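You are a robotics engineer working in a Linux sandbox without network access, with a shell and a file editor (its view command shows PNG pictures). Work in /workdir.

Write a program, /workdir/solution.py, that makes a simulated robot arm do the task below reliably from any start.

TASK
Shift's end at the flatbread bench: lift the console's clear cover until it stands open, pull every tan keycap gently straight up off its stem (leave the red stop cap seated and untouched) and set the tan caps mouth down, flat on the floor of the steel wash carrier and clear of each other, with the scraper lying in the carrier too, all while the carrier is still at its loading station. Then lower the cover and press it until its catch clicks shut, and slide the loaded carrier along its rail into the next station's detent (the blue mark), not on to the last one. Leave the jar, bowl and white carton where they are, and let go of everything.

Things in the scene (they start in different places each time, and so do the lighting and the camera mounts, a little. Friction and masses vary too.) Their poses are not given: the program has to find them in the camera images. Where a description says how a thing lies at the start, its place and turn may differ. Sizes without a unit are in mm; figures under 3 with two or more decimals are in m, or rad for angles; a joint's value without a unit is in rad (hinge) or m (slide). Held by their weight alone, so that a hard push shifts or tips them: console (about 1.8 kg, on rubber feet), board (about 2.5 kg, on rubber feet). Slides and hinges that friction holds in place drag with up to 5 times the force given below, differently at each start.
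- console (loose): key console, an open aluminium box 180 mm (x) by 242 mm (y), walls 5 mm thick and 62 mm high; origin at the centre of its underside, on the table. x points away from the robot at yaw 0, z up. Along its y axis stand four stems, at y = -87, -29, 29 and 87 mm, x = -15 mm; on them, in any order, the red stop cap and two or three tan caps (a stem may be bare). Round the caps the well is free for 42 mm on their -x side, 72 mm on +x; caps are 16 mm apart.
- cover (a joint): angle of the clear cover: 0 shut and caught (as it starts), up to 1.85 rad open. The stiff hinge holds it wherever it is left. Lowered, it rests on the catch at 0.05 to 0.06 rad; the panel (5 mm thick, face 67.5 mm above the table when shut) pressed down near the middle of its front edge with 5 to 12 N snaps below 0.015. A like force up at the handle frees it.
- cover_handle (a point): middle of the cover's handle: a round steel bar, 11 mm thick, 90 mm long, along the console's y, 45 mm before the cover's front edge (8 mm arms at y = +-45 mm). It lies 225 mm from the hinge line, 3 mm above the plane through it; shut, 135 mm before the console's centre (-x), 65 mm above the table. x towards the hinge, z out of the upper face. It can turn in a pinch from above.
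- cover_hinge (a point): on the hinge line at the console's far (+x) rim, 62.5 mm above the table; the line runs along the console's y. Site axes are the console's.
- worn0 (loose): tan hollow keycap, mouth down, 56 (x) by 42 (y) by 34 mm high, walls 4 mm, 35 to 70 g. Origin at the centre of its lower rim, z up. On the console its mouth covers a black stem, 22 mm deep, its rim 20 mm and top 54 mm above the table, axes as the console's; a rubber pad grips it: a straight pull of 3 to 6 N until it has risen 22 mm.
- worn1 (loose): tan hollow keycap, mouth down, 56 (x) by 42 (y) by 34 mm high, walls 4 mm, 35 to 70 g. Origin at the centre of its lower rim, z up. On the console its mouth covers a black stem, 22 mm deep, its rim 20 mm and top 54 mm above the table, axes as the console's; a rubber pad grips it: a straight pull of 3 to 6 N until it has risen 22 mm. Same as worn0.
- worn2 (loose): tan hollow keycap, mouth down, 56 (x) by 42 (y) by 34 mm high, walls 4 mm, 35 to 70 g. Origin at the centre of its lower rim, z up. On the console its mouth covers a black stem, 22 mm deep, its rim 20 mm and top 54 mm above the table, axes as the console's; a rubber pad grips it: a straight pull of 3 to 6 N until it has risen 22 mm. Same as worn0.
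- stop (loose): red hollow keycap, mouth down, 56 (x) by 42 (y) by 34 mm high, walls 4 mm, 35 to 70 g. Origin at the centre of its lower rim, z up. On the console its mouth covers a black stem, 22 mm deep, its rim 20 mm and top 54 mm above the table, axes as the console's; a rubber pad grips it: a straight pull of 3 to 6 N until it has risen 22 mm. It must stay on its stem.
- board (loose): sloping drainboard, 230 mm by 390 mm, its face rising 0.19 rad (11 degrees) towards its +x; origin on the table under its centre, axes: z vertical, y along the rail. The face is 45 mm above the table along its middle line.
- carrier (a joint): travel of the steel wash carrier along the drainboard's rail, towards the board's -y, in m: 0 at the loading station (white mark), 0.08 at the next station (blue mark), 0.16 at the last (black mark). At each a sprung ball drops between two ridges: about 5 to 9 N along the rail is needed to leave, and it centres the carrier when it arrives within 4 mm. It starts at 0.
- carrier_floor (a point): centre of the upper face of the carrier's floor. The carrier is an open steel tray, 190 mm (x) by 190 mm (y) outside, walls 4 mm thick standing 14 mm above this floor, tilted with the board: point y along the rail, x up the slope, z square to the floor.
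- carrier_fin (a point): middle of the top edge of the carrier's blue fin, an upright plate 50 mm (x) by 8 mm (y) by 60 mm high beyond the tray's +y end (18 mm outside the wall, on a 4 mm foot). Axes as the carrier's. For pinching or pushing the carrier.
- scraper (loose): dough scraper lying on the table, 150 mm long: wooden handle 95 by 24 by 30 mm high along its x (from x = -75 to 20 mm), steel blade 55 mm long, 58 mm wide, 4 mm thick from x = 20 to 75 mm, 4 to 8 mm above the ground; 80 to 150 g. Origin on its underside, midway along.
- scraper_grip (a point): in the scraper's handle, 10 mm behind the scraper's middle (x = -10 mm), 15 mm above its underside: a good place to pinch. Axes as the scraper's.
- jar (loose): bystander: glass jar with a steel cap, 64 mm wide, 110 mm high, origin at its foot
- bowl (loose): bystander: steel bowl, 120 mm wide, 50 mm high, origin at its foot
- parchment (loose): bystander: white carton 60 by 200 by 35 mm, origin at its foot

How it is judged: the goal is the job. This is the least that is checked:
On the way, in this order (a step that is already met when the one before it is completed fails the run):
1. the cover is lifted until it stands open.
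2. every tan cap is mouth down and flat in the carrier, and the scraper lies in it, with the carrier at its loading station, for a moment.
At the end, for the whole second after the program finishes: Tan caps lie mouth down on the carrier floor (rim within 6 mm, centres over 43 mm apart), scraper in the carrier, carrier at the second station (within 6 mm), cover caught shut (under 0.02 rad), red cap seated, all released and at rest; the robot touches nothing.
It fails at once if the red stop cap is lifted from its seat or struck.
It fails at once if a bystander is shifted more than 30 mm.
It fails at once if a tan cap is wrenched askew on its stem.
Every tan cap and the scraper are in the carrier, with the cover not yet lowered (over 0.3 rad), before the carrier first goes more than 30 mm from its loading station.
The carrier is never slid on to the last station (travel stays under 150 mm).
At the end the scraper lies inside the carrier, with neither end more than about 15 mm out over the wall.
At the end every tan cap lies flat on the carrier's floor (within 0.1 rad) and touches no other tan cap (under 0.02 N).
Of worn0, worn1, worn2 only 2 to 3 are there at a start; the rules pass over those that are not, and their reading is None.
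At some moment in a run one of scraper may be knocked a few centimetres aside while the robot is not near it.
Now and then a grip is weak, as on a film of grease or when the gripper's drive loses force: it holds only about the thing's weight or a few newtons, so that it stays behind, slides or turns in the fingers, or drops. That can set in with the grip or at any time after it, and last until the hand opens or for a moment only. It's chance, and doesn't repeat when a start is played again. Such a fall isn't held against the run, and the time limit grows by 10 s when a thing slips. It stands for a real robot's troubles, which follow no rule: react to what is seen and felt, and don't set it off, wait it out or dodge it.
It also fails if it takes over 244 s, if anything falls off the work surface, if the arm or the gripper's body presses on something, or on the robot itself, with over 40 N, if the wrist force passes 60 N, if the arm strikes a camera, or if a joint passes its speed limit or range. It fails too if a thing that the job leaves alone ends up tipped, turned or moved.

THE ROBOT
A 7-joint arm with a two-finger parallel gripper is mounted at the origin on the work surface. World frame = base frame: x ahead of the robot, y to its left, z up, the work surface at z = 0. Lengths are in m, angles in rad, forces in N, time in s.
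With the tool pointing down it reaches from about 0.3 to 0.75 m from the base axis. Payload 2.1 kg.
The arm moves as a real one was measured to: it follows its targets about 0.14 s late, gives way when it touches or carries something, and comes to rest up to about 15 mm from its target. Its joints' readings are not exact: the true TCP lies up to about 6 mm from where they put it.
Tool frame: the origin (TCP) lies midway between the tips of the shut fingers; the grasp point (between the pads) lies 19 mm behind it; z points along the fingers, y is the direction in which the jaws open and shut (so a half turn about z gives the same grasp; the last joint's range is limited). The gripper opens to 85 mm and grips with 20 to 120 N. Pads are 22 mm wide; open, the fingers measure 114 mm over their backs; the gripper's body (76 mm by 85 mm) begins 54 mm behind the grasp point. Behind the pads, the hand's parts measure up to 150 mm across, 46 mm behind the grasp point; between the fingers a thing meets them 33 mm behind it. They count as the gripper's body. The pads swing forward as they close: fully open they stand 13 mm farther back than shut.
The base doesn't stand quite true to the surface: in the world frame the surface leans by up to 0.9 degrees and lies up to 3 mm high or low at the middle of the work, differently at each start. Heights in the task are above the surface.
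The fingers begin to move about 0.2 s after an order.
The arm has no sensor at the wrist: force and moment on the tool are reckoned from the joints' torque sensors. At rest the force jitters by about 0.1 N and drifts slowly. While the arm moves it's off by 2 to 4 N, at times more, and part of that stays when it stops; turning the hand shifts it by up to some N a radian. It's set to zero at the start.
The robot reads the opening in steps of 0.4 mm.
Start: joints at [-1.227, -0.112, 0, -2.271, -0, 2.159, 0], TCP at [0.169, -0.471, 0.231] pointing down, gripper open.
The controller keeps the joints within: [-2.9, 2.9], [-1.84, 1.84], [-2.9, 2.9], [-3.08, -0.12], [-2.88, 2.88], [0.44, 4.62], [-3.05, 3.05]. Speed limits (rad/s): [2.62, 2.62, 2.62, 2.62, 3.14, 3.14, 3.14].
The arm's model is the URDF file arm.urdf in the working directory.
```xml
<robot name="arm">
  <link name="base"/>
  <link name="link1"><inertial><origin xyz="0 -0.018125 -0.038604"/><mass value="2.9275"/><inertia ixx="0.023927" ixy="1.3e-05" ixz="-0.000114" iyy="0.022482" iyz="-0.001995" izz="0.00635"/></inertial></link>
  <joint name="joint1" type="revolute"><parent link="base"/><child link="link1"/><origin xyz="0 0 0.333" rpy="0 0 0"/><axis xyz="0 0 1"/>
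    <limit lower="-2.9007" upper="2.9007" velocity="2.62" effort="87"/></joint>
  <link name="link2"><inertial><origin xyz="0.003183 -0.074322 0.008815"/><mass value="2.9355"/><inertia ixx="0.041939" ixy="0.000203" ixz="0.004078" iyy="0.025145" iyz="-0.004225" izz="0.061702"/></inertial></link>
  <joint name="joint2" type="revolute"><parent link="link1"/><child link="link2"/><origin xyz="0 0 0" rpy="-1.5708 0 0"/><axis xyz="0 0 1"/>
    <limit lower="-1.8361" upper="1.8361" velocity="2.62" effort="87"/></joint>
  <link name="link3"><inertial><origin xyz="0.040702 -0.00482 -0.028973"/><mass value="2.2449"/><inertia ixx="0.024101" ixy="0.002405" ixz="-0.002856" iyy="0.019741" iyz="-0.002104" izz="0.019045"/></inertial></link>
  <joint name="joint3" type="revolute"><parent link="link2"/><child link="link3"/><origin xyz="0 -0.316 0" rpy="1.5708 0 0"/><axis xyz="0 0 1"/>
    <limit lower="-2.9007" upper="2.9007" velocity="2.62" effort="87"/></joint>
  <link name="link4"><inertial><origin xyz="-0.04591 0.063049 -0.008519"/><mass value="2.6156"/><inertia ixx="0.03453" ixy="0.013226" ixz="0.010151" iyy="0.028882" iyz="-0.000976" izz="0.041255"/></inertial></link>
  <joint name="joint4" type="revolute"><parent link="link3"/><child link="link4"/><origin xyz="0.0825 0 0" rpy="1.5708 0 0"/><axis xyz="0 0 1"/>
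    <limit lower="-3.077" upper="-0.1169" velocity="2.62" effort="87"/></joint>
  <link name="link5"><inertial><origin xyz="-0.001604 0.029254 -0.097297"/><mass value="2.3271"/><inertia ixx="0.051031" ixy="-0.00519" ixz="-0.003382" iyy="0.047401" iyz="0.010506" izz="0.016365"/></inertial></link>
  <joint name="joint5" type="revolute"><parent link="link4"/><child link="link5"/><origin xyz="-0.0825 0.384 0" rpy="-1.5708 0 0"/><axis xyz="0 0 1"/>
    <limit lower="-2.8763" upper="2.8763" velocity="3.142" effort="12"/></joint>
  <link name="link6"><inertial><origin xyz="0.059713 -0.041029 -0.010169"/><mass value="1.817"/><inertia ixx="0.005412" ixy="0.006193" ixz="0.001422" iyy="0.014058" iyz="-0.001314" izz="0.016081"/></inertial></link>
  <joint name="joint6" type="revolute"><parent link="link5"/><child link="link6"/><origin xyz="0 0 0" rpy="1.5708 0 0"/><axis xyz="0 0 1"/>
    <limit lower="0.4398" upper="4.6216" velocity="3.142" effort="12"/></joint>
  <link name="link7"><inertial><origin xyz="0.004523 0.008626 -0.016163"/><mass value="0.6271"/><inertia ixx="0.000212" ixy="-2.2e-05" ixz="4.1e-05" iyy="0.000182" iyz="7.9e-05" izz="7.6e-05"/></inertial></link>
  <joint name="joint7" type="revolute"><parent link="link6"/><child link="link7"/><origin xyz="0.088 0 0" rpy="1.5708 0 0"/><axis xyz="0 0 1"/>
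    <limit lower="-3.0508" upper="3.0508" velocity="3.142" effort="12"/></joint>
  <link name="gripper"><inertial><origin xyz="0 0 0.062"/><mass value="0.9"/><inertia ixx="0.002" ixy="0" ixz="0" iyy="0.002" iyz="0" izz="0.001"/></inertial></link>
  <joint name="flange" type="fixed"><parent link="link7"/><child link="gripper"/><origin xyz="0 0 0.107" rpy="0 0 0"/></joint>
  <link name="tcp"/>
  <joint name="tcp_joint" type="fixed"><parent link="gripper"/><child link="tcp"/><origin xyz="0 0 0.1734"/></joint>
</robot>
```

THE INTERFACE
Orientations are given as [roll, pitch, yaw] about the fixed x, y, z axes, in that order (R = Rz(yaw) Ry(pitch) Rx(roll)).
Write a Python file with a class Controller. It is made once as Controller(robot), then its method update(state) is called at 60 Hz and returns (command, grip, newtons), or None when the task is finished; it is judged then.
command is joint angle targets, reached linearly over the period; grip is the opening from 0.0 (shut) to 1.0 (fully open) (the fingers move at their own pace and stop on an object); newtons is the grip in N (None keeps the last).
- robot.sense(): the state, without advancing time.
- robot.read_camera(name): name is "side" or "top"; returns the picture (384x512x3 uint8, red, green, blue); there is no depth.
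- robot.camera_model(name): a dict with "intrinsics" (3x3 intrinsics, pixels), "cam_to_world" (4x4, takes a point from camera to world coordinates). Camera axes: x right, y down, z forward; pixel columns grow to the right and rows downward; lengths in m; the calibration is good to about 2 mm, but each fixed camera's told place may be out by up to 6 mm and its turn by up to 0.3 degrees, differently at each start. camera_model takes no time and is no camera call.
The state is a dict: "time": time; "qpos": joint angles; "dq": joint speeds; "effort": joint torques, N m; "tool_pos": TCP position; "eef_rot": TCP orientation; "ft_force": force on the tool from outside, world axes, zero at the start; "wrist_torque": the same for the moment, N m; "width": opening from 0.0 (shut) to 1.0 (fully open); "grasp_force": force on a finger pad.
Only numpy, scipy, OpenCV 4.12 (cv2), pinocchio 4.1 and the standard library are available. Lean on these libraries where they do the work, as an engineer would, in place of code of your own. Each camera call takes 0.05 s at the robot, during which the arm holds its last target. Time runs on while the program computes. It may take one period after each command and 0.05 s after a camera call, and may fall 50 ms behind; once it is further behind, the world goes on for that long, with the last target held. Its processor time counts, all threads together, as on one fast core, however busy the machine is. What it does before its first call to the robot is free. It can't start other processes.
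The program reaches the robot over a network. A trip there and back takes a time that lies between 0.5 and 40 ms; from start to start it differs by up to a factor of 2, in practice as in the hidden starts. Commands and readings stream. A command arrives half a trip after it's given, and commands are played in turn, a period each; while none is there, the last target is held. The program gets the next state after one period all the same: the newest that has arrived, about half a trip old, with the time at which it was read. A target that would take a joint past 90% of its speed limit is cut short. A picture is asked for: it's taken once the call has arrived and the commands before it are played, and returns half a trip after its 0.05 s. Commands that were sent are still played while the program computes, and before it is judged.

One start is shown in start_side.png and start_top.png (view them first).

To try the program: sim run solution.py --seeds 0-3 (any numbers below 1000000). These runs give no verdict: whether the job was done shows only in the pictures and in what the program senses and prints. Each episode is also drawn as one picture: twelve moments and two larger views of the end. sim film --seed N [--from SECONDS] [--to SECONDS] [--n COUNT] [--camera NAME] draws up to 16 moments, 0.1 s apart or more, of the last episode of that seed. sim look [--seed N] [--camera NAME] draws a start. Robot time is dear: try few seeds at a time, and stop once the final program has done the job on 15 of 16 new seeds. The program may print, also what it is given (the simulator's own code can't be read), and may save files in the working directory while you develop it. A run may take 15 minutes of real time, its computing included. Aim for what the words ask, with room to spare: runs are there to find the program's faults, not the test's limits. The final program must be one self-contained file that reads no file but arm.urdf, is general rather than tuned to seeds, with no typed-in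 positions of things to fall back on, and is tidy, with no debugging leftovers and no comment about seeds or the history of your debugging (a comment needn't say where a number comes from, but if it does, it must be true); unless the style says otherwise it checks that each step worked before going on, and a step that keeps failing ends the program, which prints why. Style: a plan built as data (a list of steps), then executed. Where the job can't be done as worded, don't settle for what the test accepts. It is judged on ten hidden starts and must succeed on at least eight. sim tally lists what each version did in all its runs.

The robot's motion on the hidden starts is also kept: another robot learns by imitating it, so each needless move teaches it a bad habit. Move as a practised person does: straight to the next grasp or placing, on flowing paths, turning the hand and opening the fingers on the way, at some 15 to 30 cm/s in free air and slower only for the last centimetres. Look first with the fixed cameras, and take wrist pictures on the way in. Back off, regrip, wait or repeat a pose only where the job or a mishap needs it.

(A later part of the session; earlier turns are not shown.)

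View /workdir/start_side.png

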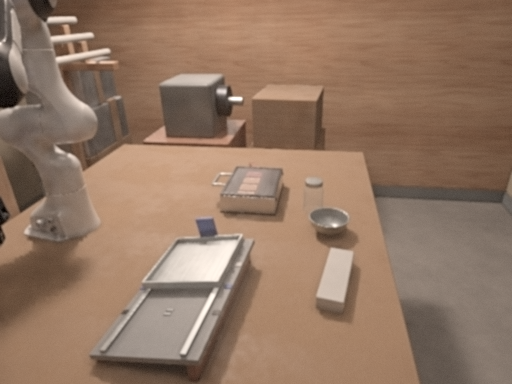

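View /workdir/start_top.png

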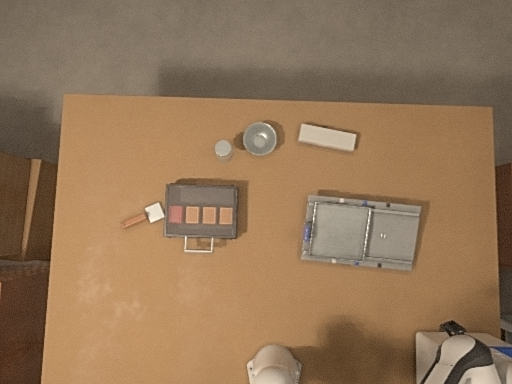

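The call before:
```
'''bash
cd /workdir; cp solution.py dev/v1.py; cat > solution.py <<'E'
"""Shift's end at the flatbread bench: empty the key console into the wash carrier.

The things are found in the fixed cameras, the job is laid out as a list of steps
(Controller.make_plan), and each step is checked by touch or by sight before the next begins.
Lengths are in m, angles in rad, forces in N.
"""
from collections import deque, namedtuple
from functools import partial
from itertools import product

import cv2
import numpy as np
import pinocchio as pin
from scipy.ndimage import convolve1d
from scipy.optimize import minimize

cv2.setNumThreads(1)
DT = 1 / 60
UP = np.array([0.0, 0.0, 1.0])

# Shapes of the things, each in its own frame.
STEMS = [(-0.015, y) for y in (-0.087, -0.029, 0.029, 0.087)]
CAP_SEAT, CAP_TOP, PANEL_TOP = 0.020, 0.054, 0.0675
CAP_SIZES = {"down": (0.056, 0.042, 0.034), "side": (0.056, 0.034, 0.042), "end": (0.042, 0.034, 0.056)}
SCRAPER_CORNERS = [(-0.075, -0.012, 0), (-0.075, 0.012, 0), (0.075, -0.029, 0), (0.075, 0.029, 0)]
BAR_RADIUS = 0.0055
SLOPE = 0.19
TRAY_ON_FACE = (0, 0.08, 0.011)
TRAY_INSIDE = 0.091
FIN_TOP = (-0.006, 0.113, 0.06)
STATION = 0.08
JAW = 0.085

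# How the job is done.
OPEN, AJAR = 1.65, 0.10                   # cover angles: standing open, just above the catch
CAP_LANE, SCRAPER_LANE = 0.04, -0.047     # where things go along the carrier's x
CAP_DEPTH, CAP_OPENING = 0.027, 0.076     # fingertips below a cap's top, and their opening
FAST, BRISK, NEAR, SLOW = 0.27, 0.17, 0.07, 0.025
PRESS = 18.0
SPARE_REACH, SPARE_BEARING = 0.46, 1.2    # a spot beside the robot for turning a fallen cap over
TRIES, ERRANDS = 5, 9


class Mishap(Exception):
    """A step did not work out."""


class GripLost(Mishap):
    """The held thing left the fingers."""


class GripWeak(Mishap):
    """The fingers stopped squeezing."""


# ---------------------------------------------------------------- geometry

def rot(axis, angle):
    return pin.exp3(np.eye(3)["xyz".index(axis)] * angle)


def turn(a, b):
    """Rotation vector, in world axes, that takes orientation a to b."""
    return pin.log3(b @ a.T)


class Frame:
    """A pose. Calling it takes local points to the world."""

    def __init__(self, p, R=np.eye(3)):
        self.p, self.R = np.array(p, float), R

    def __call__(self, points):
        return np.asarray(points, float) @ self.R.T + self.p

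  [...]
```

                  + J.T @ (self.KP * error + self.KD * (J @ (due_speeds - speeds))))
        stretch = np.linalg.solve(self.JOINT_SPRING + Jf.T @ self.FLANGE_SPRING @ Jf, torque)
        return np.clip(q + stretch + np.linalg.pinv(J)[:, :3] @ self.yielded, self.LOW, self.HIGH)


class Motions:
    """Moves of arm and fingers, as generators that yield once a period."""

    def __init__(self, robot):
        self.arm = Arm()
        self.robot = robot
        state = robot.sense()
        self.arm.rest_at(state["qpos"])
        self.command, self.opening, self.newtons = state["qpos"].copy(), JAW, 40.0
        self.forces = deque([state["ft_force"]] * 30, 30)
        self.free_bias = self.arm.bias.copy()   # the feedback's share when nothing is touched
        self.held = None                        # opening of the fingers on what they hold
        self.way_out = []                       # legs that leave the last place and open the next path
        self.read(state)

    def read(self, state):
        self.state, self.now, self.width = state, self.arm.pose(state["qpos"]), state["width"] * JAW
        self.forces.append(state["ft_force"])

    def look(self, camera="top", count=1):
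        return View([self.robot.read_camera(camera) for _ in range(count)], self.robot.camera_model(camera))

    def force(self, first=-3, last=None):
        return np.mean(list(self.forces)[first:last], 0)

    def steer(self, goal, give=None):
        self.command = self.arm.target(goal, self.now, self.state["dq"], give)

    def hold(self, periods, give=None):
        for _ in range(periods):
            self.steer(self.arm.goal, give)
            yield

    def relax(self):
        """Stay where the hand is, and stop pushing."""
        self.arm.rest_at(self.arm.solve(self.arm.q, self.now))
        self.arm.bias = self.free_bias.copy()

    def brake(self):
        speeds = self.arm.dq
        if np.linalg.norm(self.now.p - self.arm.past[0][0].p) < 0.008:
            for share in np.linspace(1, 0, 12)[1:]:
                self.steer(self.arm.pose(self.arm.q + share * speeds * DT))
                yield
        self.relax()
        yield from self.hold(3)

    def follow(self, legs, blend=0.7, limit=25.0, until=None):
        """Leave by the way out and run on along the legs. True if a touch or `until` ended it."""
        legs, self.way_out = self.way_out + legs, []
        limit += np.linalg.norm(self.force())
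        for goal, leg in timed_path(self.arm.goal, legs, blend):
            if leg.grip is not None:
                self.opening = leg.grip
            if leg.speed == FAST:
                self.free_bias = self.arm.bias.copy()
            self.steer(goal, leg.give)
            yield
            if self.held:
                self.watch_grip(leg.firm)
            if np.linalg.norm(self.force()) > limit:
                self.relax()
                raise Mishap("the hand met something hard")
            touch = leg.feel is not None and (self.force() - self.force(-24, -10)) @ leg.feel > 3 + 35 * leg.speed
            if touch or (until and until()):
                self.relax()
                return True
        return False

    def watch_grip(self, firm):
        if self.width > self.held - 0.0015:
            self.last_hold = self.now
            if firm and (self.state["grasp_force"] < 0.4 * self.newtons or self.width > self.held + 0.004):
                if self.state["grasp_force"] > 0.5:
                    raise GripWeak("the grip went weak")
        elif self.width < 0.55 * self.held:
            raise GripLost("it slipped from the fingers")

    def pinch(self, least, most, newtons, fixed=False):
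        """Shut the fingers gently on a thing; if it is fixed, the hand centres itself on it."""
        self.newtons, self.free_bias = newtons, self.arm.bias.copy()
        give = self.now.R[:, 1:2].T if fixed else None
        widths, waited = deque(maxlen=5), 0
        while waited < 45:
            self.opening = self.opening - 0.075 * DT if self.opening > max(least - 0.004, 0.003) else 0.0
            waited += self.opening == 0
            yield from self.hold(1, give)
            widths.append(self.width)
            if waited and len(widths) == 5 and np.ptp(widths) < 0.0005 and self.state["grasp_force"] > 0.7 * newtons:
                break
        self.relax()
        if not least < self.width < most:
            raise Mishap(f"the fingers shut to {self.width * 1000:.0f} mm")
        self.held, self.last_hold = self.width, self.now

    def release(self, opening):
        enough = min(self.width + 0.012, opening - 0.002)
        self.held, self.opening = None, opening
        for _ in range(90):
            yield from self.hold(1)
            if self.width >= enough:
                return
        raise Mishap("the fingers do not open")

    def winding(self, goal):
        """The turn of the hand that a goal needs, with a penalty for nearing the last joint's limit."""
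        return abs(coordinates(goal)[5] - coordinates(self.arm.goal)[5]) + 10 * (abs(wrist_angle(goal)) > 2.6)

    def nearest_turn(self, goal):
        return min((goal, goal.turned("z", np.pi)), key=self.winding)


# ---------------------------------------------------------------- the job

Step = namedtuple("Step", "name action remedy", defaults=(None,))


class Controller(Motions):
    def __init__(self, robot):
        super().__init__(robot)
        self.offset = np.zeros(3)       # from where the camera puts a point to where the arm feels it
        self.cover_angle = 0.0
        self.scraper_laid = None        # where the scraper was set down
        self.fin_home = None            # tool pose on the fin at the loading station
        self.travel = 0.0
        self.job = self.run()

    def update(self, state):
        self.read(state)
        if next(self.job, "done") == "done":
            return None
        return self.command, self.opening / JAW, self.newtons

    def say(self, text):
        print(f"{self.state['time']:6.1f} s  {text}")

    def make_plan(self):
        """The steps. After a mishap a step's remedy, or else its action again, finishes it."""
        count = len(self.tan_stems)
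        return [
            Step("open the cover", partial(self.swing_cover, OPEN)),
            *[Step(f"move the cap on stem {stem} to the carrier", partial(self.move_cap, stem, slot),
                   partial(self.restore_load, n + 1))
              for n, (stem, slot) in enumerate(zip(self.tan_stems, self.slots))],
            Step("move the scraper to the carrier", self.fetch_scraper, partial(self.restore_load, count, True)),
            Step("check the load", self.check_load, partial(self.restore_load, count, True)),
            Step("lower the cover", partial(self.swing_cover, AJAR)),
            Step("press the cover shut", self.press_cover),
            Step("slide the carrier to the next station", self.slide_carrier),
        ]

    def run(self):
        try:
            self.survey()
            for step in self.make_plan():
                yield from self.execute(step)
            self.say("the job is done")
        except Mishap as mishap:
            self.say(f"stopping: {mishap}")
            if self.way_out:
                yield from self.follow([])

    def execute(self, step):
        self.say(step.name)
        action = step.action
        for _ in range(TRIES):
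            try:
                return (yield from action())
            except Mishap as mishap:
                reason = str(mishap)
                self.say(f"  mishap: {reason}")
            yield from self.break_off()
            action = step.remedy or step.action
        raise Mishap(f"could not {step.name}: {reason}")

    def break_off(self):
        """Come to rest with the hand empty, and choose a way out unless the step has left one."""
        if not self.way_out:
            yield from self.brake()
            yield from self.release(min(max(self.width + 0.02, 0.04), JAW))
            back = self.now.moved(z=-0.05)
            self.way_out = [Leg(back, BRISK), Leg(back.at_height(max(back.p[2], self.cruise)), BRISK)]

    def survey(self):
        view = self.look(count=2)
        self.first_side = self.look("side")
        board = find_board(view)
        console, self.tan_stems = find_console(view, board)
        self.bench = Bench(console, board)
        spread = 0.056 if len(self.tan_stems) == 3 else 0.04
        self.slots = [self.bench.tray.moved(CAP_LANE, y) for y in np.linspace(-spread, spread, len(self.tan_stems))]
        self.cruise = self.bench.tray(FIN_TOP)[2] + 0.035

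    # ---- getting about

    def aim(self, pose):
        """Tool goal for a pose that was worked out from the pictures."""
        return self.nearest_turn(pose.shifted(self.offset))

    def route(self, goal, grip=None, front=-0.005, side=0.175):
        """Legs from the end of the way out to a goal, clear of the base and of the open cover.

        Within `side` of the console's middle the hand keeps before `front` on the console's x.
        """
        start = self.way_out[-1].goal if self.way_out else self.arm.goal
        first, last = coordinates(start), coordinates(goal)
        console, line = self.bench.console, goal.p - start.p
        vias = []
        if self.cover_angle > 0.3:
            a, b = console.local(np.array([start.p, goal.p]))
            crossings = [(u, front) for u in (np.array([-side, side]) - a[1]) / (b[1] - a[1] + 1e-9) if 0 < u < 1]
            ends = [(u, front + 0.03) for u, end in ((0, a), (1, b)) if abs(end[1]) < side and crossings]
            for u, most in crossings + ends:
                x, y, z = a + u * (b - a)
                if x > most:
                    vias.append((u, console((front, y, z))))
        u = -start.p[:2] @ line[:2] / (line[:2] @ line[:2] + 1e-9)
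        nearest = start.p + u * line
        if 0 < u < 1 and np.hypot(*nearest[:2]) < 0.28:
            vias.append((u, np.r_[nearest[:2] * 0.3 / np.hypot(*nearest[:2]), nearest[2]]))
        poses = [Frame(p, pose_at(first + u * (last - first)).R) for u, p in sorted(vias, key=lambda v: v[0])]
        return [Leg(pose, FAST, grip=grip) for pose in poses + [goal]]

    def reach(self, grasp, opening, near_ground=False):
        """Travel to a grasp and come down on it along the fingers."""
        back = -grasp.R[:, 2]
        over = grasp.shifted(back * max(self.cruise - 0.015 - grasp.p[2], 0.05) / back[2])
        legs = self.route(over, opening) + [Leg(grasp.moved(z=-0.037), 0.2)]
        if near_ground:
            legs += [Leg(grasp.moved(z=-0.007), NEAR, feel=back), Leg(grasp, SLOW, feel=back)]
        else:
            legs += [Leg(grasp, NEAR, feel=back)]
        if (yield from self.follow(legs)):
            if grasp.local(self.now.p)[2] < -0.013:
                raise Mishap("the fingers met something on the way down")
            yield from self.follow([Leg(self.now.moved(z=-0.003), SLOW)], blend=0.2)

    def lift(self, hang=0.0):
        """The way out with a loose thing that reaches `hang` below the fingertips."""
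        clear = self.now.shifted(0.02 * UP)
        back = -clear.R[:, 2]
        self.way_out = [Leg(clear, NEAR), Leg(clear.shifted(back * (self.cruise + hang - clear.p[2]) / back[2]), 0.2)]

    def set_down(self, place, up, opening, **keep_clear):
        """Carry the held thing to the tool pose `place`, lower it until it stands, and let go."""
        height = self.way_out[-1].goal.p[2]
        below = place.shifted(-0.02 * up)
        legs = self.route(place.shifted(up * (height - place.p[2])), **keep_clear) + [
            Leg(place.shifted(0.032 * up), BRISK), Leg(place.shifted(0.011 * up), NEAR, feel=up), Leg(below, SLOW, feel=up)]
        yield from self.follow(legs)
        if (self.now.p - place.p) @ up > 0.011:
            # It hangs low or aslant in the fingers: ease it on down until it bears.
            unloaded = self.force(-24, -10)
            yield from self.follow([Leg(below, SLOW)], blend=0.2, until=lambda: (self.force(-6) - unloaded) @ up > 9)
        self.say(f"  set down {(self.now.p - place.p) @ up * 1000:+.0f} mm from the expected height")
        yield from self.release(opening)
        back = self.now.moved(z=-0.035)
        self.way_out = [Leg(back, 0.12), Leg(back.shifted(up * max(self.cruise - 0.01 - back.p[2], 0.01)), FAST)]

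    # ---- the cover

    def handle_pose(self, angle, depth):
        """Tool pose with the bar `depth` behind the TCP; the hand leans outward as the cover rises, to spare reach."""
        bar = Frame(self.bench.cover(angle)((-0.225, 0, 0.003)), self.bench.console.R)
        return hand_on(bar.turned("y", -0.2 * angle)).moved(z=depth)

    def angle_held(self, pose, depth):
        """The cover's angle if its bar lies `depth` behind the TCP of a tool pose."""
        x, _, z = self.bench.cover(0).local(pose((0, 0, -depth)) - self.offset)
        return max(np.arctan2(z - 0.003, -x), 0.0)

    def reach_handle(self, depth):
        grasp = self.aim(self.handle_pose(self.cover_angle, depth))
        away = np.linalg.norm(grasp.p - self.now.p)
        if away > 0.06:
            over = grasp.moved(z=-0.055)
            before = over.shifted(self.bench.console.R @ (-0.09 * np.sin(self.cover_angle), 0, 0))
            yield from self.follow(self.route(before, 0.04) + [
                Leg(over, FAST), Leg(grasp.moved(z=-0.03), BRISK), Leg(grasp, NEAR)])
        elif away > 0.004:
            self.way_out = []
            yield from self.follow([Leg(grasp, NEAR)], blend=0.3)
        self.way_out = []
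        return grasp

    def swing_cover(self, angle):
        """Pinch the handle and take it round the hinge. Opening rolls the bar towards the fingertips."""
        start = self.cover_angle
        rising = angle > start
        depth = 0.026 if rising else 0.021
        grasp = yield from self.reach_handle(depth)
        yield from self.pinch(0.006, 0.015, 50, fixed=True)
        if start == 0:
            across = self.bench.console.R[:, 0]
            self.offset = self.offset + across * (across @ (self.now.p - grasp.p))
        elif start > 0.6:
            start = self.angle_held(self.now, depth)
        first = self.handle_pose(start, depth)
        half_turn = ORIGIN.turned("z", np.pi * (first.R[:, 0] @ grasp.R[:, 0] < 0))

        def rolled(a):
            return depth - BAR_RADIUS * max(a - start, 0)

        legs = [Leg((self.handle_pose(a, rolled(a)) * half_turn).shifted(self.now.p - first.p),
                    0.04 if rising and a < 0.1 else BRISK, self.bench.cover(a).R[:, :2].T, firm=True)
                for a in np.linspace(start, angle, 30)[1:]]
        try:
            yield from self.follow(legs, blend=0.5, limit=30)
            yield from self.hold(4, legs[-1].give)
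            self.watch_grip(False)
        except Mishap as mishap:
            guess = self.angle_held(self.last_hold, depth)
            lost_at = 0.0 if rising or guess > 1.0 else 0.04
            self.cover_angle = self.angle_held(self.last_hold, lost_at if isinstance(mishap, GripLost) else rolled(guess))
            if self.cover_angle < 0.04:
                self.cover_angle = 0.0
            yield from self.brake()
            yield from self.release(0.048)
            self.way_out = [Leg(self.now.moved(z=-0.03), BRISK)]
            raise
        self.cover_angle = self.angle_held(self.now, rolled(angle))
        self.relax()
        yield from self.release(0.036)
        over = self.now.moved(z=-0.04 if rising else -0.05)
        self.way_out = [Leg(over, BRISK)]
        if abs(self.cover_angle - angle) > 0.12:
            raise Mishap(f"the cover stands at {self.cover_angle:.2f} rad")
        if rising:
            self.way_out.append(Leg(over.shifted(self.bench.console.R @ (-0.085, 0, 0)), FAST))

    def press_cover(self):
        """Press near the panel's front edge until it bears well over the force that the catch needs."""
        spot = self.aim(hand_on(self.bench.console.moved(-0.076, 0, PANEL_TOP)))
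        unloaded = self.force()[2]
        legs = [Leg(spot.at_height(self.way_out[-1].goal.p[2]), BRISK, grip=0.0), Leg(spot.moved(z=-0.022), 0.1),
                Leg(spot.moved(z=0.045), SLOW)]
        borne = yield from self.follow(legs, blend=0.5, limit=40,
                                       until=lambda: min(f[2] for f in list(self.forces)[-6:]) > unloaded + PRESS)
        height = self.now.p[2] - spot.p[2]
        self.say(f"  the panel stopped {height * 1000:+.0f} mm from its shut height")
        self.way_out = [Leg(self.now.at_height(self.cruise), 0.2)]
        if not borne or abs(height) > 0.014:
            raise Mishap("the cover did not come down on the rim")
        self.cover_angle = 0.0

    # ---- loading the carrier

    def move_cap(self, stem, slot, risen=0.0):
        """Pull a cap off its stem, taking a fresh grip if it stays behind, and stand it in its slot."""
        tool = hand_on(ORIGIN.moved(z=CAP_SIZES["down"][2] - CAP_DEPTH - setback(CAP_SIZES["down"][0])))
        seated = self.aim(self.bench.seats[stem] * tool)
        yield from self.reach(seated.shifted(risen * UP), CAP_OPENING)
        for _ in range(TRIES):
            yield from self.pinch(0.051, 0.06, 35, fixed=True)
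            grasp, across = self.now, np.eye(3)[:2]
            self.way_out = [Leg(grasp.shifted(max(0.013 - risen, 0) * UP), 0.04, across, firm=risen < 0.013),
                            Leg(grasp.shifted(0.028 * UP), 0.05, across), Leg(grasp.at_height(self.cruise), 0.2)]
            try:
                return (yield from self.set_down(self.aim(slot * tool), slot.R[:, 2], CAP_OPENING))
            except (GripWeak, GripLost) as mishap:
                slid = CAP_DEPTH if isinstance(mishap, GripLost) else 0.0
                risen += max(self.last_hold.p[2] - grasp.p[2] - slid, 0)
                if risen > 0.017:
                    raise
                self.say(f"  mishap: {mishap}; the cap is still on its stem")
            yield from self.brake()
            yield from self.release(CAP_OPENING)
            yield from self.hold(int(max(CAP_OPENING - self.width, 0) / 0.14 / DT))
            again = Frame((*grasp.p[:2], seated.p[2] + risen), seated.R)
            yield from self.follow([Leg(again, NEAR)], blend=0.4)
        raise Mishap("the cap does not come off its stem")

    def fetch_scraper(self):
        scraper = find_scraper(self.look(count=2), self.bench, [Cap(slot, "down") for slot in self.slots])
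        if scraper is None:
            raise Mishap("the scraper is not to be seen")
        yield from self.move_scraper(scraper, check_caps=True)

    def move_scraper(self, scraper, caps=(), check_caps=False):
        boxes = self.bench.obstacles(self.cover_angle) + [cap.box for cap in caps]
        options = []
        for along, lean, opening in product((-0.01, -0.025, 0.003), (0, 0.18, -0.18, 0.36, -0.36), (0.05, 0.043)):
            pinch = ORIGIN.moved(along, 0, 0.016)
            tool = hand_on(pinch.turned("x", lean).moved(z=-0.008).turned("z", np.pi / 2)).shifted(abs(lean) * 0.018 * UP)
            cost = 40 * abs(along + 0.01) + 12 * abs(lean) + 60 * (0.05 - opening)
            options.append((cost, pinch, tool, opening))
        _, pinch, tool, opening = self.cheapest(options, lambda o: crowding(scraper * o[2], o[3], boxes))
        grasp = self.aim(scraper * tool)
        yield from self.reach(grasp, opening, near_ground=True)
        if check_caps:
            self.opening = 0.03
            yield from self.hold(1)
            placed, _, _ = self.sort_caps(find_caps(self.look(), self.bench, len(self.slots)))
            if len(placed) < len(self.slots):
                raise Mishap("a cap is not in its place")
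        yield from self.pinch(0.019, 0.034, 50)
        self.lift()
        # Whatever the lean, the pads have squared the handle to the hand.
        tool = hand_on(pinch.moved(z=-0.008).turned("z", np.pi / 2))
        place = self.aim(self.bench.tray.moved(SCRAPER_LANE).turned("z", np.pi / 2) * hand_on(
            ORIGIN.moved(z=0.008).turned("z", np.pi / 2)))
        if (scraper * tool).R[:, 0] @ grasp.R[:, 0] < 0:
            tool = tool.turned("z", np.pi)
        place = place.moved(x=tool.p @ tool.R[:, 0])
        self.scraper_laid = place.shifted(-self.offset) * tool.inverse()
        yield from self.set_down(place, self.bench.tray.R[:, 2], 0.044, front=-0.13, side=0.13)

    @staticmethod
    def cheapest(options, penalty):
        """The option with the least cost (its first item) plus penalty."""
        best, least = None, np.inf
        for option in sorted(options, key=lambda o: o[0]):
            if option[0] >= least:
                break
            total = option[0] + penalty(option)
            if total < least:
                best, least = option, total
        return best

    def sort_caps(self, caps):
        """(caps that stand well in a slot, stems that still bear a cap, caps that have strayed)."""
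        def square_on(cap, frame, dx, dy):
            return (cap.lie == "down" and within(frame, cap.frame.p, dx, dy)
                    and abs(cap.frame.R[:, 0] @ frame.R[:, 1]) < 0.2)

        placed, stems, strays = [], [], []
        for cap in caps:
            seats = [i for i in self.tan_stems if square_on(cap, self.bench.seats[i], 0.007, 0.009)]
            in_slot = any(square_on(cap, slot, 0.02, 0.011) for slot in self.slots)
            inside = within(self.bench.tray, cap.corners, TRAY_INSIDE - 0.001, TRAY_INSIDE - 0.001).all()
            apart = all(np.abs(other.frame.local(cap.corners)[:, 1]).min() > other.size[1] / 2 + 0.002 for other in placed)
            if seats:
                stems += seats
            else:
                (placed if in_slot and inside and apart else strays).append(cap)
        return placed, stems, strays

    def scraper_inside(self, scraper):
        return scraper is not None and within(
            self.bench.tray, scraper(SCRAPER_CORNERS), TRAY_INSIDE + 0.003, TRAY_INSIDE + 0.003).all()

    def check_load(self):
        """Look over the carrier from the handle, where the arm is seldom in the way."""
        yield from self.reach_handle(0.021)
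        view = self.look()
        arm = self.arm.skeleton(self.state["qpos"])
        caps = find_caps(view, self.bench, len(self.slots))
        _, stems, strays = self.sort_caps([cap for cap in caps if not view.hidden(cap.frame.p, arm, 0.12)])
        if stems or strays or not self.scraper_inside(find_scraper(view, self.bench, caps, self.scraper_laid)):
            over = self.now.moved(z=-0.055)
            self.way_out = [Leg(over, BRISK), Leg(over.shifted(self.bench.console.R @ (-0.09, 0, 0)), FAST)]
            raise Mishap("the load does not look right")

    # ---- putting things right after a fall

    def restore_load(self, count, with_scraper=False):
        """Look and fetch until `count` caps stand in their slots and none is astray."""
        for _ in range(ERRANDS):
            lookout = hand_on(ORIGIN.moved(0.29, np.clip(self.now.p[1], -0.12, 0.12), 0.22))
            yield from self.follow(self.route(self.nearest_turn(lookout), CAP_OPENING))
            view = self.look(count=3)
            caps = find_caps(view, self.bench, len(self.slots))
            placed, stems, strays = self.sort_caps(caps)
            scraper = find_scraper(view, self.bench, caps, self.scraper_laid)
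            self.say(f"  seen: {len(placed)} caps in place, {len(stems)} on stems, astray: {[cap.lie for cap in strays]}")
            scraper_due = with_scraper and scraper is not None and not self.scraper_inside(scraper)
            lane = self.bench.tray.moved(SCRAPER_LANE)
            if scraper_due and not any(within(lane, cap.corners, 0.035, 0.1).any() for cap in strays):
                yield from self.move_scraper(scraper, caps)
            elif strays:
                yield from self.fetch_stray(strays, caps, scraper)
            elif len(placed) < count and stems and self.free_slots(placed):
                yield from self.move_cap(min(stems), self.free_slots(placed)[0], risen=0.008)
            elif len(placed) < count or (with_scraper and scraper is None):
                raise Mishap("part of the load is not to be found")
            else:
                return
        raise Mishap("the load does not come right")

    def free_slots(self, caps):
        return [slot for slot in self.slots if not any(
            within(slot, np.vstack([cap.corners, cap.frame.p]), 0.055, 0.024).any() for cap in caps)]

    def fetch_stray(self, strays, caps, scraper):
        """Pick up the stray cap that is easiest to get at, and bring it one step nearer its slot."""
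        boxes = self.bench.obstacles(self.cover_angle)
        if scraper is not None:
            boxes += [box(scraper, -0.075, 0.02, -0.012, 0.012, 0, 0.03), box(scraper, 0.02, 0.075, -0.029, 0.029, 0, 0.008)]
        options = []
        for cap, quarter, lean, slide, depth, spare in product(
                strays, range(4), (0, 0.35, -0.35), (0, 0.008, -0.008), (0.025, 0.016), (0.02, 0.013)):
            span = cap.size[quarter % 2]
            middle = hand_on(ORIGIN.moved(z=cap.size[2] - depth / 2).turned("z", quarter * np.pi / 2))
            tool = middle.moved(x=slide).turned("y", lean).moved(z=depth / 2 + setback(span))
            wrist = abs(wrist_angle(cap.frame * tool))
            wanted_lean = 0 if cap.lie == "down" else 0.35
            cost = (6 * (quarter % 2) + 5 * abs(lean - wanted_lean) + 120 * abs(slide) + 200 * (0.025 - depth)
                    + 200 * (0.02 - spare) + 0.5 * wrist + 100 * (wrist > 2.5))
            options.append((cost, cap, tool, span + spare, quarter % 2 == 0))
        _, cap, tool, opening, lengthwise = self.cheapest(options, lambda o: crowding(
            o[1].frame * o[2], o[3], boxes + [other.box for other in caps if other is not o[1]]))
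        yield from self.reach((cap.frame * tool).shifted(self.offset), opening, near_ground=True)
        yield from self.pinch(0.028, 0.064, 35)
        self.lift(hang=tool.p[2] + 0.005)
        lengthwise = lengthwise and abs(self.width - cap.size[0]) < 0.005
        slots = self.free_slots([other for other in caps if other is not cap])
        if cap.lie == "down" and lengthwise and slots:
            places = [(slots[0].turned("z", yaw) * tool).shifted(self.offset) for yaw in (0, np.pi)]
            place = min(places, key=lambda p: self.winding(p) + crowding(p, CAP_OPENING, boxes))
            yield from self.set_down(place, slots[0].R[:, 2], CAP_OPENING)
        else:
            yield from self.set_aside(cap, tool, tip=cap.lie == "up" or (cap.lie != "down" and lengthwise))

    def set_aside(self, cap, tool, tip):
        """Set the held cap on the spare spot: as it lay, or tipped over on to the face that points outward."""
        spot = ORIGIN.turned("z", SPARE_BEARING).moved(x=SPARE_REACH)
        lean = -1.0 if tip else np.arcsin(np.cross(-UP, tool.R[:, 2]) @ tool.R[:, 1])
        place = spot.turned("x", np.pi).turned("y", lean)
        lowest = Cap(place * tool.inverse(), cap.lie).corners[:, 2].min()
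        self.say("  tipping the cap over" if tip else "  setting the cap aside")
        yield from self.set_down(place.shifted(-lowest * UP), UP, min(self.width + 0.022, JAW))

    # ---- the carrier

    def slide_carrier(self):
        tray = self.bench.tray
        rail, across = -tray.R[:, 1], tray.R[:, ::2].T
        if self.fin_home is None:
            grasp = self.aim(hand_on(tray.moved(*FIN_TOP).turned("z", np.pi / 2)).moved(z=0.022))
            yield from self.reach(grasp, 0.04)
        else:
            self.way_out = []
            yield from self.follow([Leg(self.fin_home.shifted(rail * self.travel), NEAR, grip=0.05)], blend=0.4)
        yield from self.pinch(0.004, 0.012, 50, fixed=True)
        self.fin_home = self.fin_home or self.now

        def gone():
            return (self.now.p - self.fin_home.p) @ rail

        onward = np.sign(STATION - gone())
        marks = [(0.01, SLOW), (STATION - 0.012, NEAR)] if onward > 0 else []
        legs = [Leg(self.now.shifted(rail * (mark - gone())), speed, across, firm=True)
                for mark, speed in marks + [(STATION + 0.012 * onward, SLOW)] if (mark - gone()) * onward > 0]
        try:
            yield from self.follow(legs, blend=0.4, limit=35, until=lambda: (STATION - gone()) * onward < 0.0025)
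        except Mishap:
            yield from self.brake()
            yield from self.release(0.05)
            self.travel = find_travel(self.look("side"), self.first_side, tray)
            self.way_out = [Leg(self.now.moved(z=-0.06), BRISK)]
            raise
        yield from self.release(0.04)
        felt = gone()
        yield from self.follow([Leg(self.now.moved(z=-0.065), BRISK)], blend=0.5)
        self.travel = find_travel(self.look("side"), self.first_side, tray)
        self.say(f"  travel {felt * 1000:.1f} mm as felt, {self.travel * 1000:.1f} mm as seen")
        if abs(self.travel - STATION) > 0.005:
            raise Mishap("the carrier is not in the detent")
E
cat > dev/tv3.py <<'E'
import sys;sys.path.insert(0,'.')
from solution import *;import pickle,time
np.set_printoptions(precision=3,suppress=True);T=[]
if sys.argv[1]=='still':
  for s in range(24):
    d=pickle.load(open(f'data/s{s}.pkl','rb'));t=time.process_time()
    v=View(d['top']['im'][:2],d['top']['m']);b=find_board(v);c,st=find_console(v,b);B=Bench(c,b);t1=time.process_time();f=find_scraper(v,B,[Cap(x,'down') for x in B.seats])
    print(s,'%.2f %.2f'%(t1-t,time.process_time()-t1),st,f.p[:2],v.dbg)
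    g=np.stack(np.meshgrid(np.arange(.05,-.05,-.001),np.arange(-.1,.1,.001),[0.03],indexing='ij'),-1)[:,:,0][...,[1,0,2]]
    im=v.sample(v.rgb,f(g))[...,::-1].astype(np.uint8).copy();cv2.rectangle(im,(25,38),(120,62),(0,255,0));T.append(im)
  cv2.imwrite('/tmp/b.png',np.vstack([np.hstack(T[r*6:r*6+6]) for r in range(4)]))
else:
  for s in map(int,sys.argv[1:]):
    d=pickle.load(open(f'data/r{s}.pkl','rb'));B=Bench(Frame(*d['frames']['console']),Frame(*d['frames']['board']))
    P=[p for p in d['pics'] if p['cam']=='top' and p['tag'] in('drop','over scraper','handle')][-(2 if s<8 else 4):]
    if s>=8: P=[p for p in d['pics'] if p['cam']=='top' and p['tag']=='drop'][-2:]
    S=[p for p in d['pics'] if p['cam']=='side']
    if S[-1]['tag']=='end': print('travel',find_travel(View([S[-1]['im']],d['cams']['side']),View([S[0]['im']],d['cams']['side']),B.tray))
    for p in P:
      t=time.process_time();v=View([p['im']],d['cams']['top']);caps=find_caps(v,B,3);dbg=v.dbg;t=time.process_time()-t;f=find_scraper(v,B,caps)
      print(s,p['tag'],'%.2f'%t,[(c.lie,(B.tray.local(c.frame.p)[:2]*1e3).round()) for c in caps],dbg,v.dbg, f and (B.tray.local(f.p)[:2]*1e3).round())
      o=np.array([130,140]);im=cv2.resize(p['im'][140:290,130:390,::-1],None,fx=2.5,fy=2.5,interpolation=cv2.INTER_CUBIC)
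      def poly(pts,col): cv2.polylines(im,[(((v.project(pts)-o+.5)*2.5-.5)*16).astype(np.int32)],True,col,1,cv2.LINE_AA,4)
      for c in caps: poly(c.corners[[1,3,7,5]],dict(down=(0,255,0),up=(0,0,255),side=(255,0,0),end=(255,255,0))[c.lie])
      if f: poly(f(np.array(SCRAPER_CORNERS)[[0,1,3,2]]+[[0,0,.03],[0,0,.03],[0,0,.008],[0,0,.008]]),(255,0,255))
      T.append(im)
  while len(T)%3: T.append(T[0]*0)
  cv2.imwrite('/tmp/a.png',np.vstack([np.hstack(T[r:r+3]) for r in range(0,len(T),3)]))
E
python3 dev/tv3.py still | tr '\n' ';'; python3 dev/tv3.py 3 4 5 8 9 10 11
```

View /tmp/a.png

View /tmp/b.png

```text
0 0.44 0.31 [1, 3] [0.433 0.498] 0.5;1 0.40 0.30 [0, 1] [0.511 0.491] 0.61;2 0.48 0.34 [2, 3] [0.493 0.447] 0.56;3 0.62 0.47 [1, 2, 3] [0.456 0.536] 0.43;4 0.54 0.40 [2, 3] [0.467 0.444] 0.62;5 0.52 0.42 [0, 1, 3] [0.567 0.408] 0.56;6 0.53 0.36 [1, 2, 3] [0.437 0.421] 0.63;7 0.51 0.35 [0, 1, 2] [0.438 0.521] 0.68;8 0.57 0.48 [1, 3] [0.484 0.446] 0.42;9 0.59 0.41 [0, 1, 3] [0.47  0.516] 0.53;10 0.51 0.32 [1, 2] [0.478 0.434] 0.45;11 0.39 0.31 [0, 1, 2] [0.397 0.433] 0.44;12 0.43 0.31 [0, 3] [0.542 0.453] 0.47;13 0.45 0.35 [0, 1, 2] [0.446 0.422] 0.41;14 0.39 0.33 [0, 1, 2] [0.495 0.459] 0.44;15 0.47 0.37 [0, 1, 2] [0.42  0.506] 0.54;16 0.61 0.46 [0, 2, 3] [0.478 0.461] 0.68;17 0.49 0.37 [0, 2] [0.399 0.4  ] 0.33;18 0.53 0.38 [0, 2, 3] [0.519 0.477] 0.45;19 0.49 0.36 [0, 2, 3] [0.399 0.481] 0.55;20 0.54 0.34 [1, 2] [0.44  0.334] 0.56;21 0.52 0.47 [1, 3] [0.445 0.517] 0.51;22 0.57 0.40 [0, 2] [0.533 0.471] 0.68;23 0.62 0.46 [0, 2] [0.459 0.447] 0.36;3 over scraper 0.30 [('down', array([ 41., -58.])), ('down', array([41., -0.])), ('down', array([41., 57.]))] [38, ([8.2, 8.1, 7.5], 0.97), 38, ([8.5, 7.6, 7.9], 0.96), 36, ([8.3, 8.0, 7.7], 0.95), 11] 0.3 [-115.  448.]
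3 handle 0.26 [('down', array([41., -0.])), ('down', array([ 41., -58.])), ('down', array([41., 57.]))] [37, ([8.3, 7.4, 8.0], 0.96), 37, ([8.1, 8.0, 7.4], 0.97), 35, ([8.1, 7.9, 7.6], 0.96), 11] 0.75 [-54.  -8.]
travel 0.08250000000000009
4 over scraper 0.22 [('side', array([ 38., -37.])), ('side', array([39., 44.]))] [30, ([6.9, 7.2, 6.9], 0.98), 29, ([6.7, 7.2, 7.1], 0.97), 18] 0.32 [-170.  613.]
4 handle 0.21 [('side', array([ 38., -37.])), ('end', array([39., 46.]))] [27, ([6.7, 6.9, 6.5], 0.98), 27, ([6.5, 6.9, 6.9], 1.01), 10] 0.85 [-50.  -4.]
travel 0.08350000000000009
5 over scraper 0.02 [] [19] 0.48 [58. -2.]
5 handle 0.01 [] [22] 0.79 [-47.   1.]
8 drop 0.14 [('side', array([ 79., 221.]))] [43, ([8.3, 9.0, 9.0], 0.88), 23] 0.4 [-137.  675.]
8 drop 0.09 [('side', array([ 79., 221.]))] [44, ([8.3, 9.0, 9.0], 0.87), 24] 0.43 [-189.  627.]
9 drop 0.38 [('side', array([ 23., 166.])), ('side', array([-57.,  27.])), ('side', array([-62., -62.]))] [36, ([9.4, 9.9, 9.4], 1.09), 33, ([7.4, 7.8, 6.7], 1.0), 29, ([6.5, 6.9, 5.8], 0.97), 27] 0.53 [-53. 721.]
9 drop 0.33 [('side', array([ 23., 166.])), ('side', array([-57.,  27.])), ('side', array([-62., -61.]))] [36, ([9.5, 9.9, 9.4], 1.09), 32, ([7.5, 7.8, 6.7], 1.0), 30, ([6.6, 7.0, 5.8], 0.98), 27] 0.51 [-192.  124.]
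10 drop 0.14 [('down', array([-79., 435.]))] [26, ([10.3, 9.0, 7.8], 0.98), 24] 0.47 [-179.  691.]
10 drop 0.08 [('down', array([-79., 435.]))] [26, ([10.4, 9.2, 8.0], 0.98), 19] 0.48 [-235.  525.]
11 drop 0.22 [('end', array([-43., 144.])), ('side', array([ 47., 138.]))] [33, ([6.8, 7.8, 8.9], 1.03), 32, ([9.3, 10.2, 9.0], 1.05), 22] 0.5 [-103.  -28.]
11 drop 0.22 [('end', array([-43., 143.])), ('side', array([ 47., 138.]))] [32, ([6.5, 7.3, 8.5], 1.03), 31, ([9.1, 10.2, 8.9], 1.06), 19] 0.76 [-89.  11.]
```

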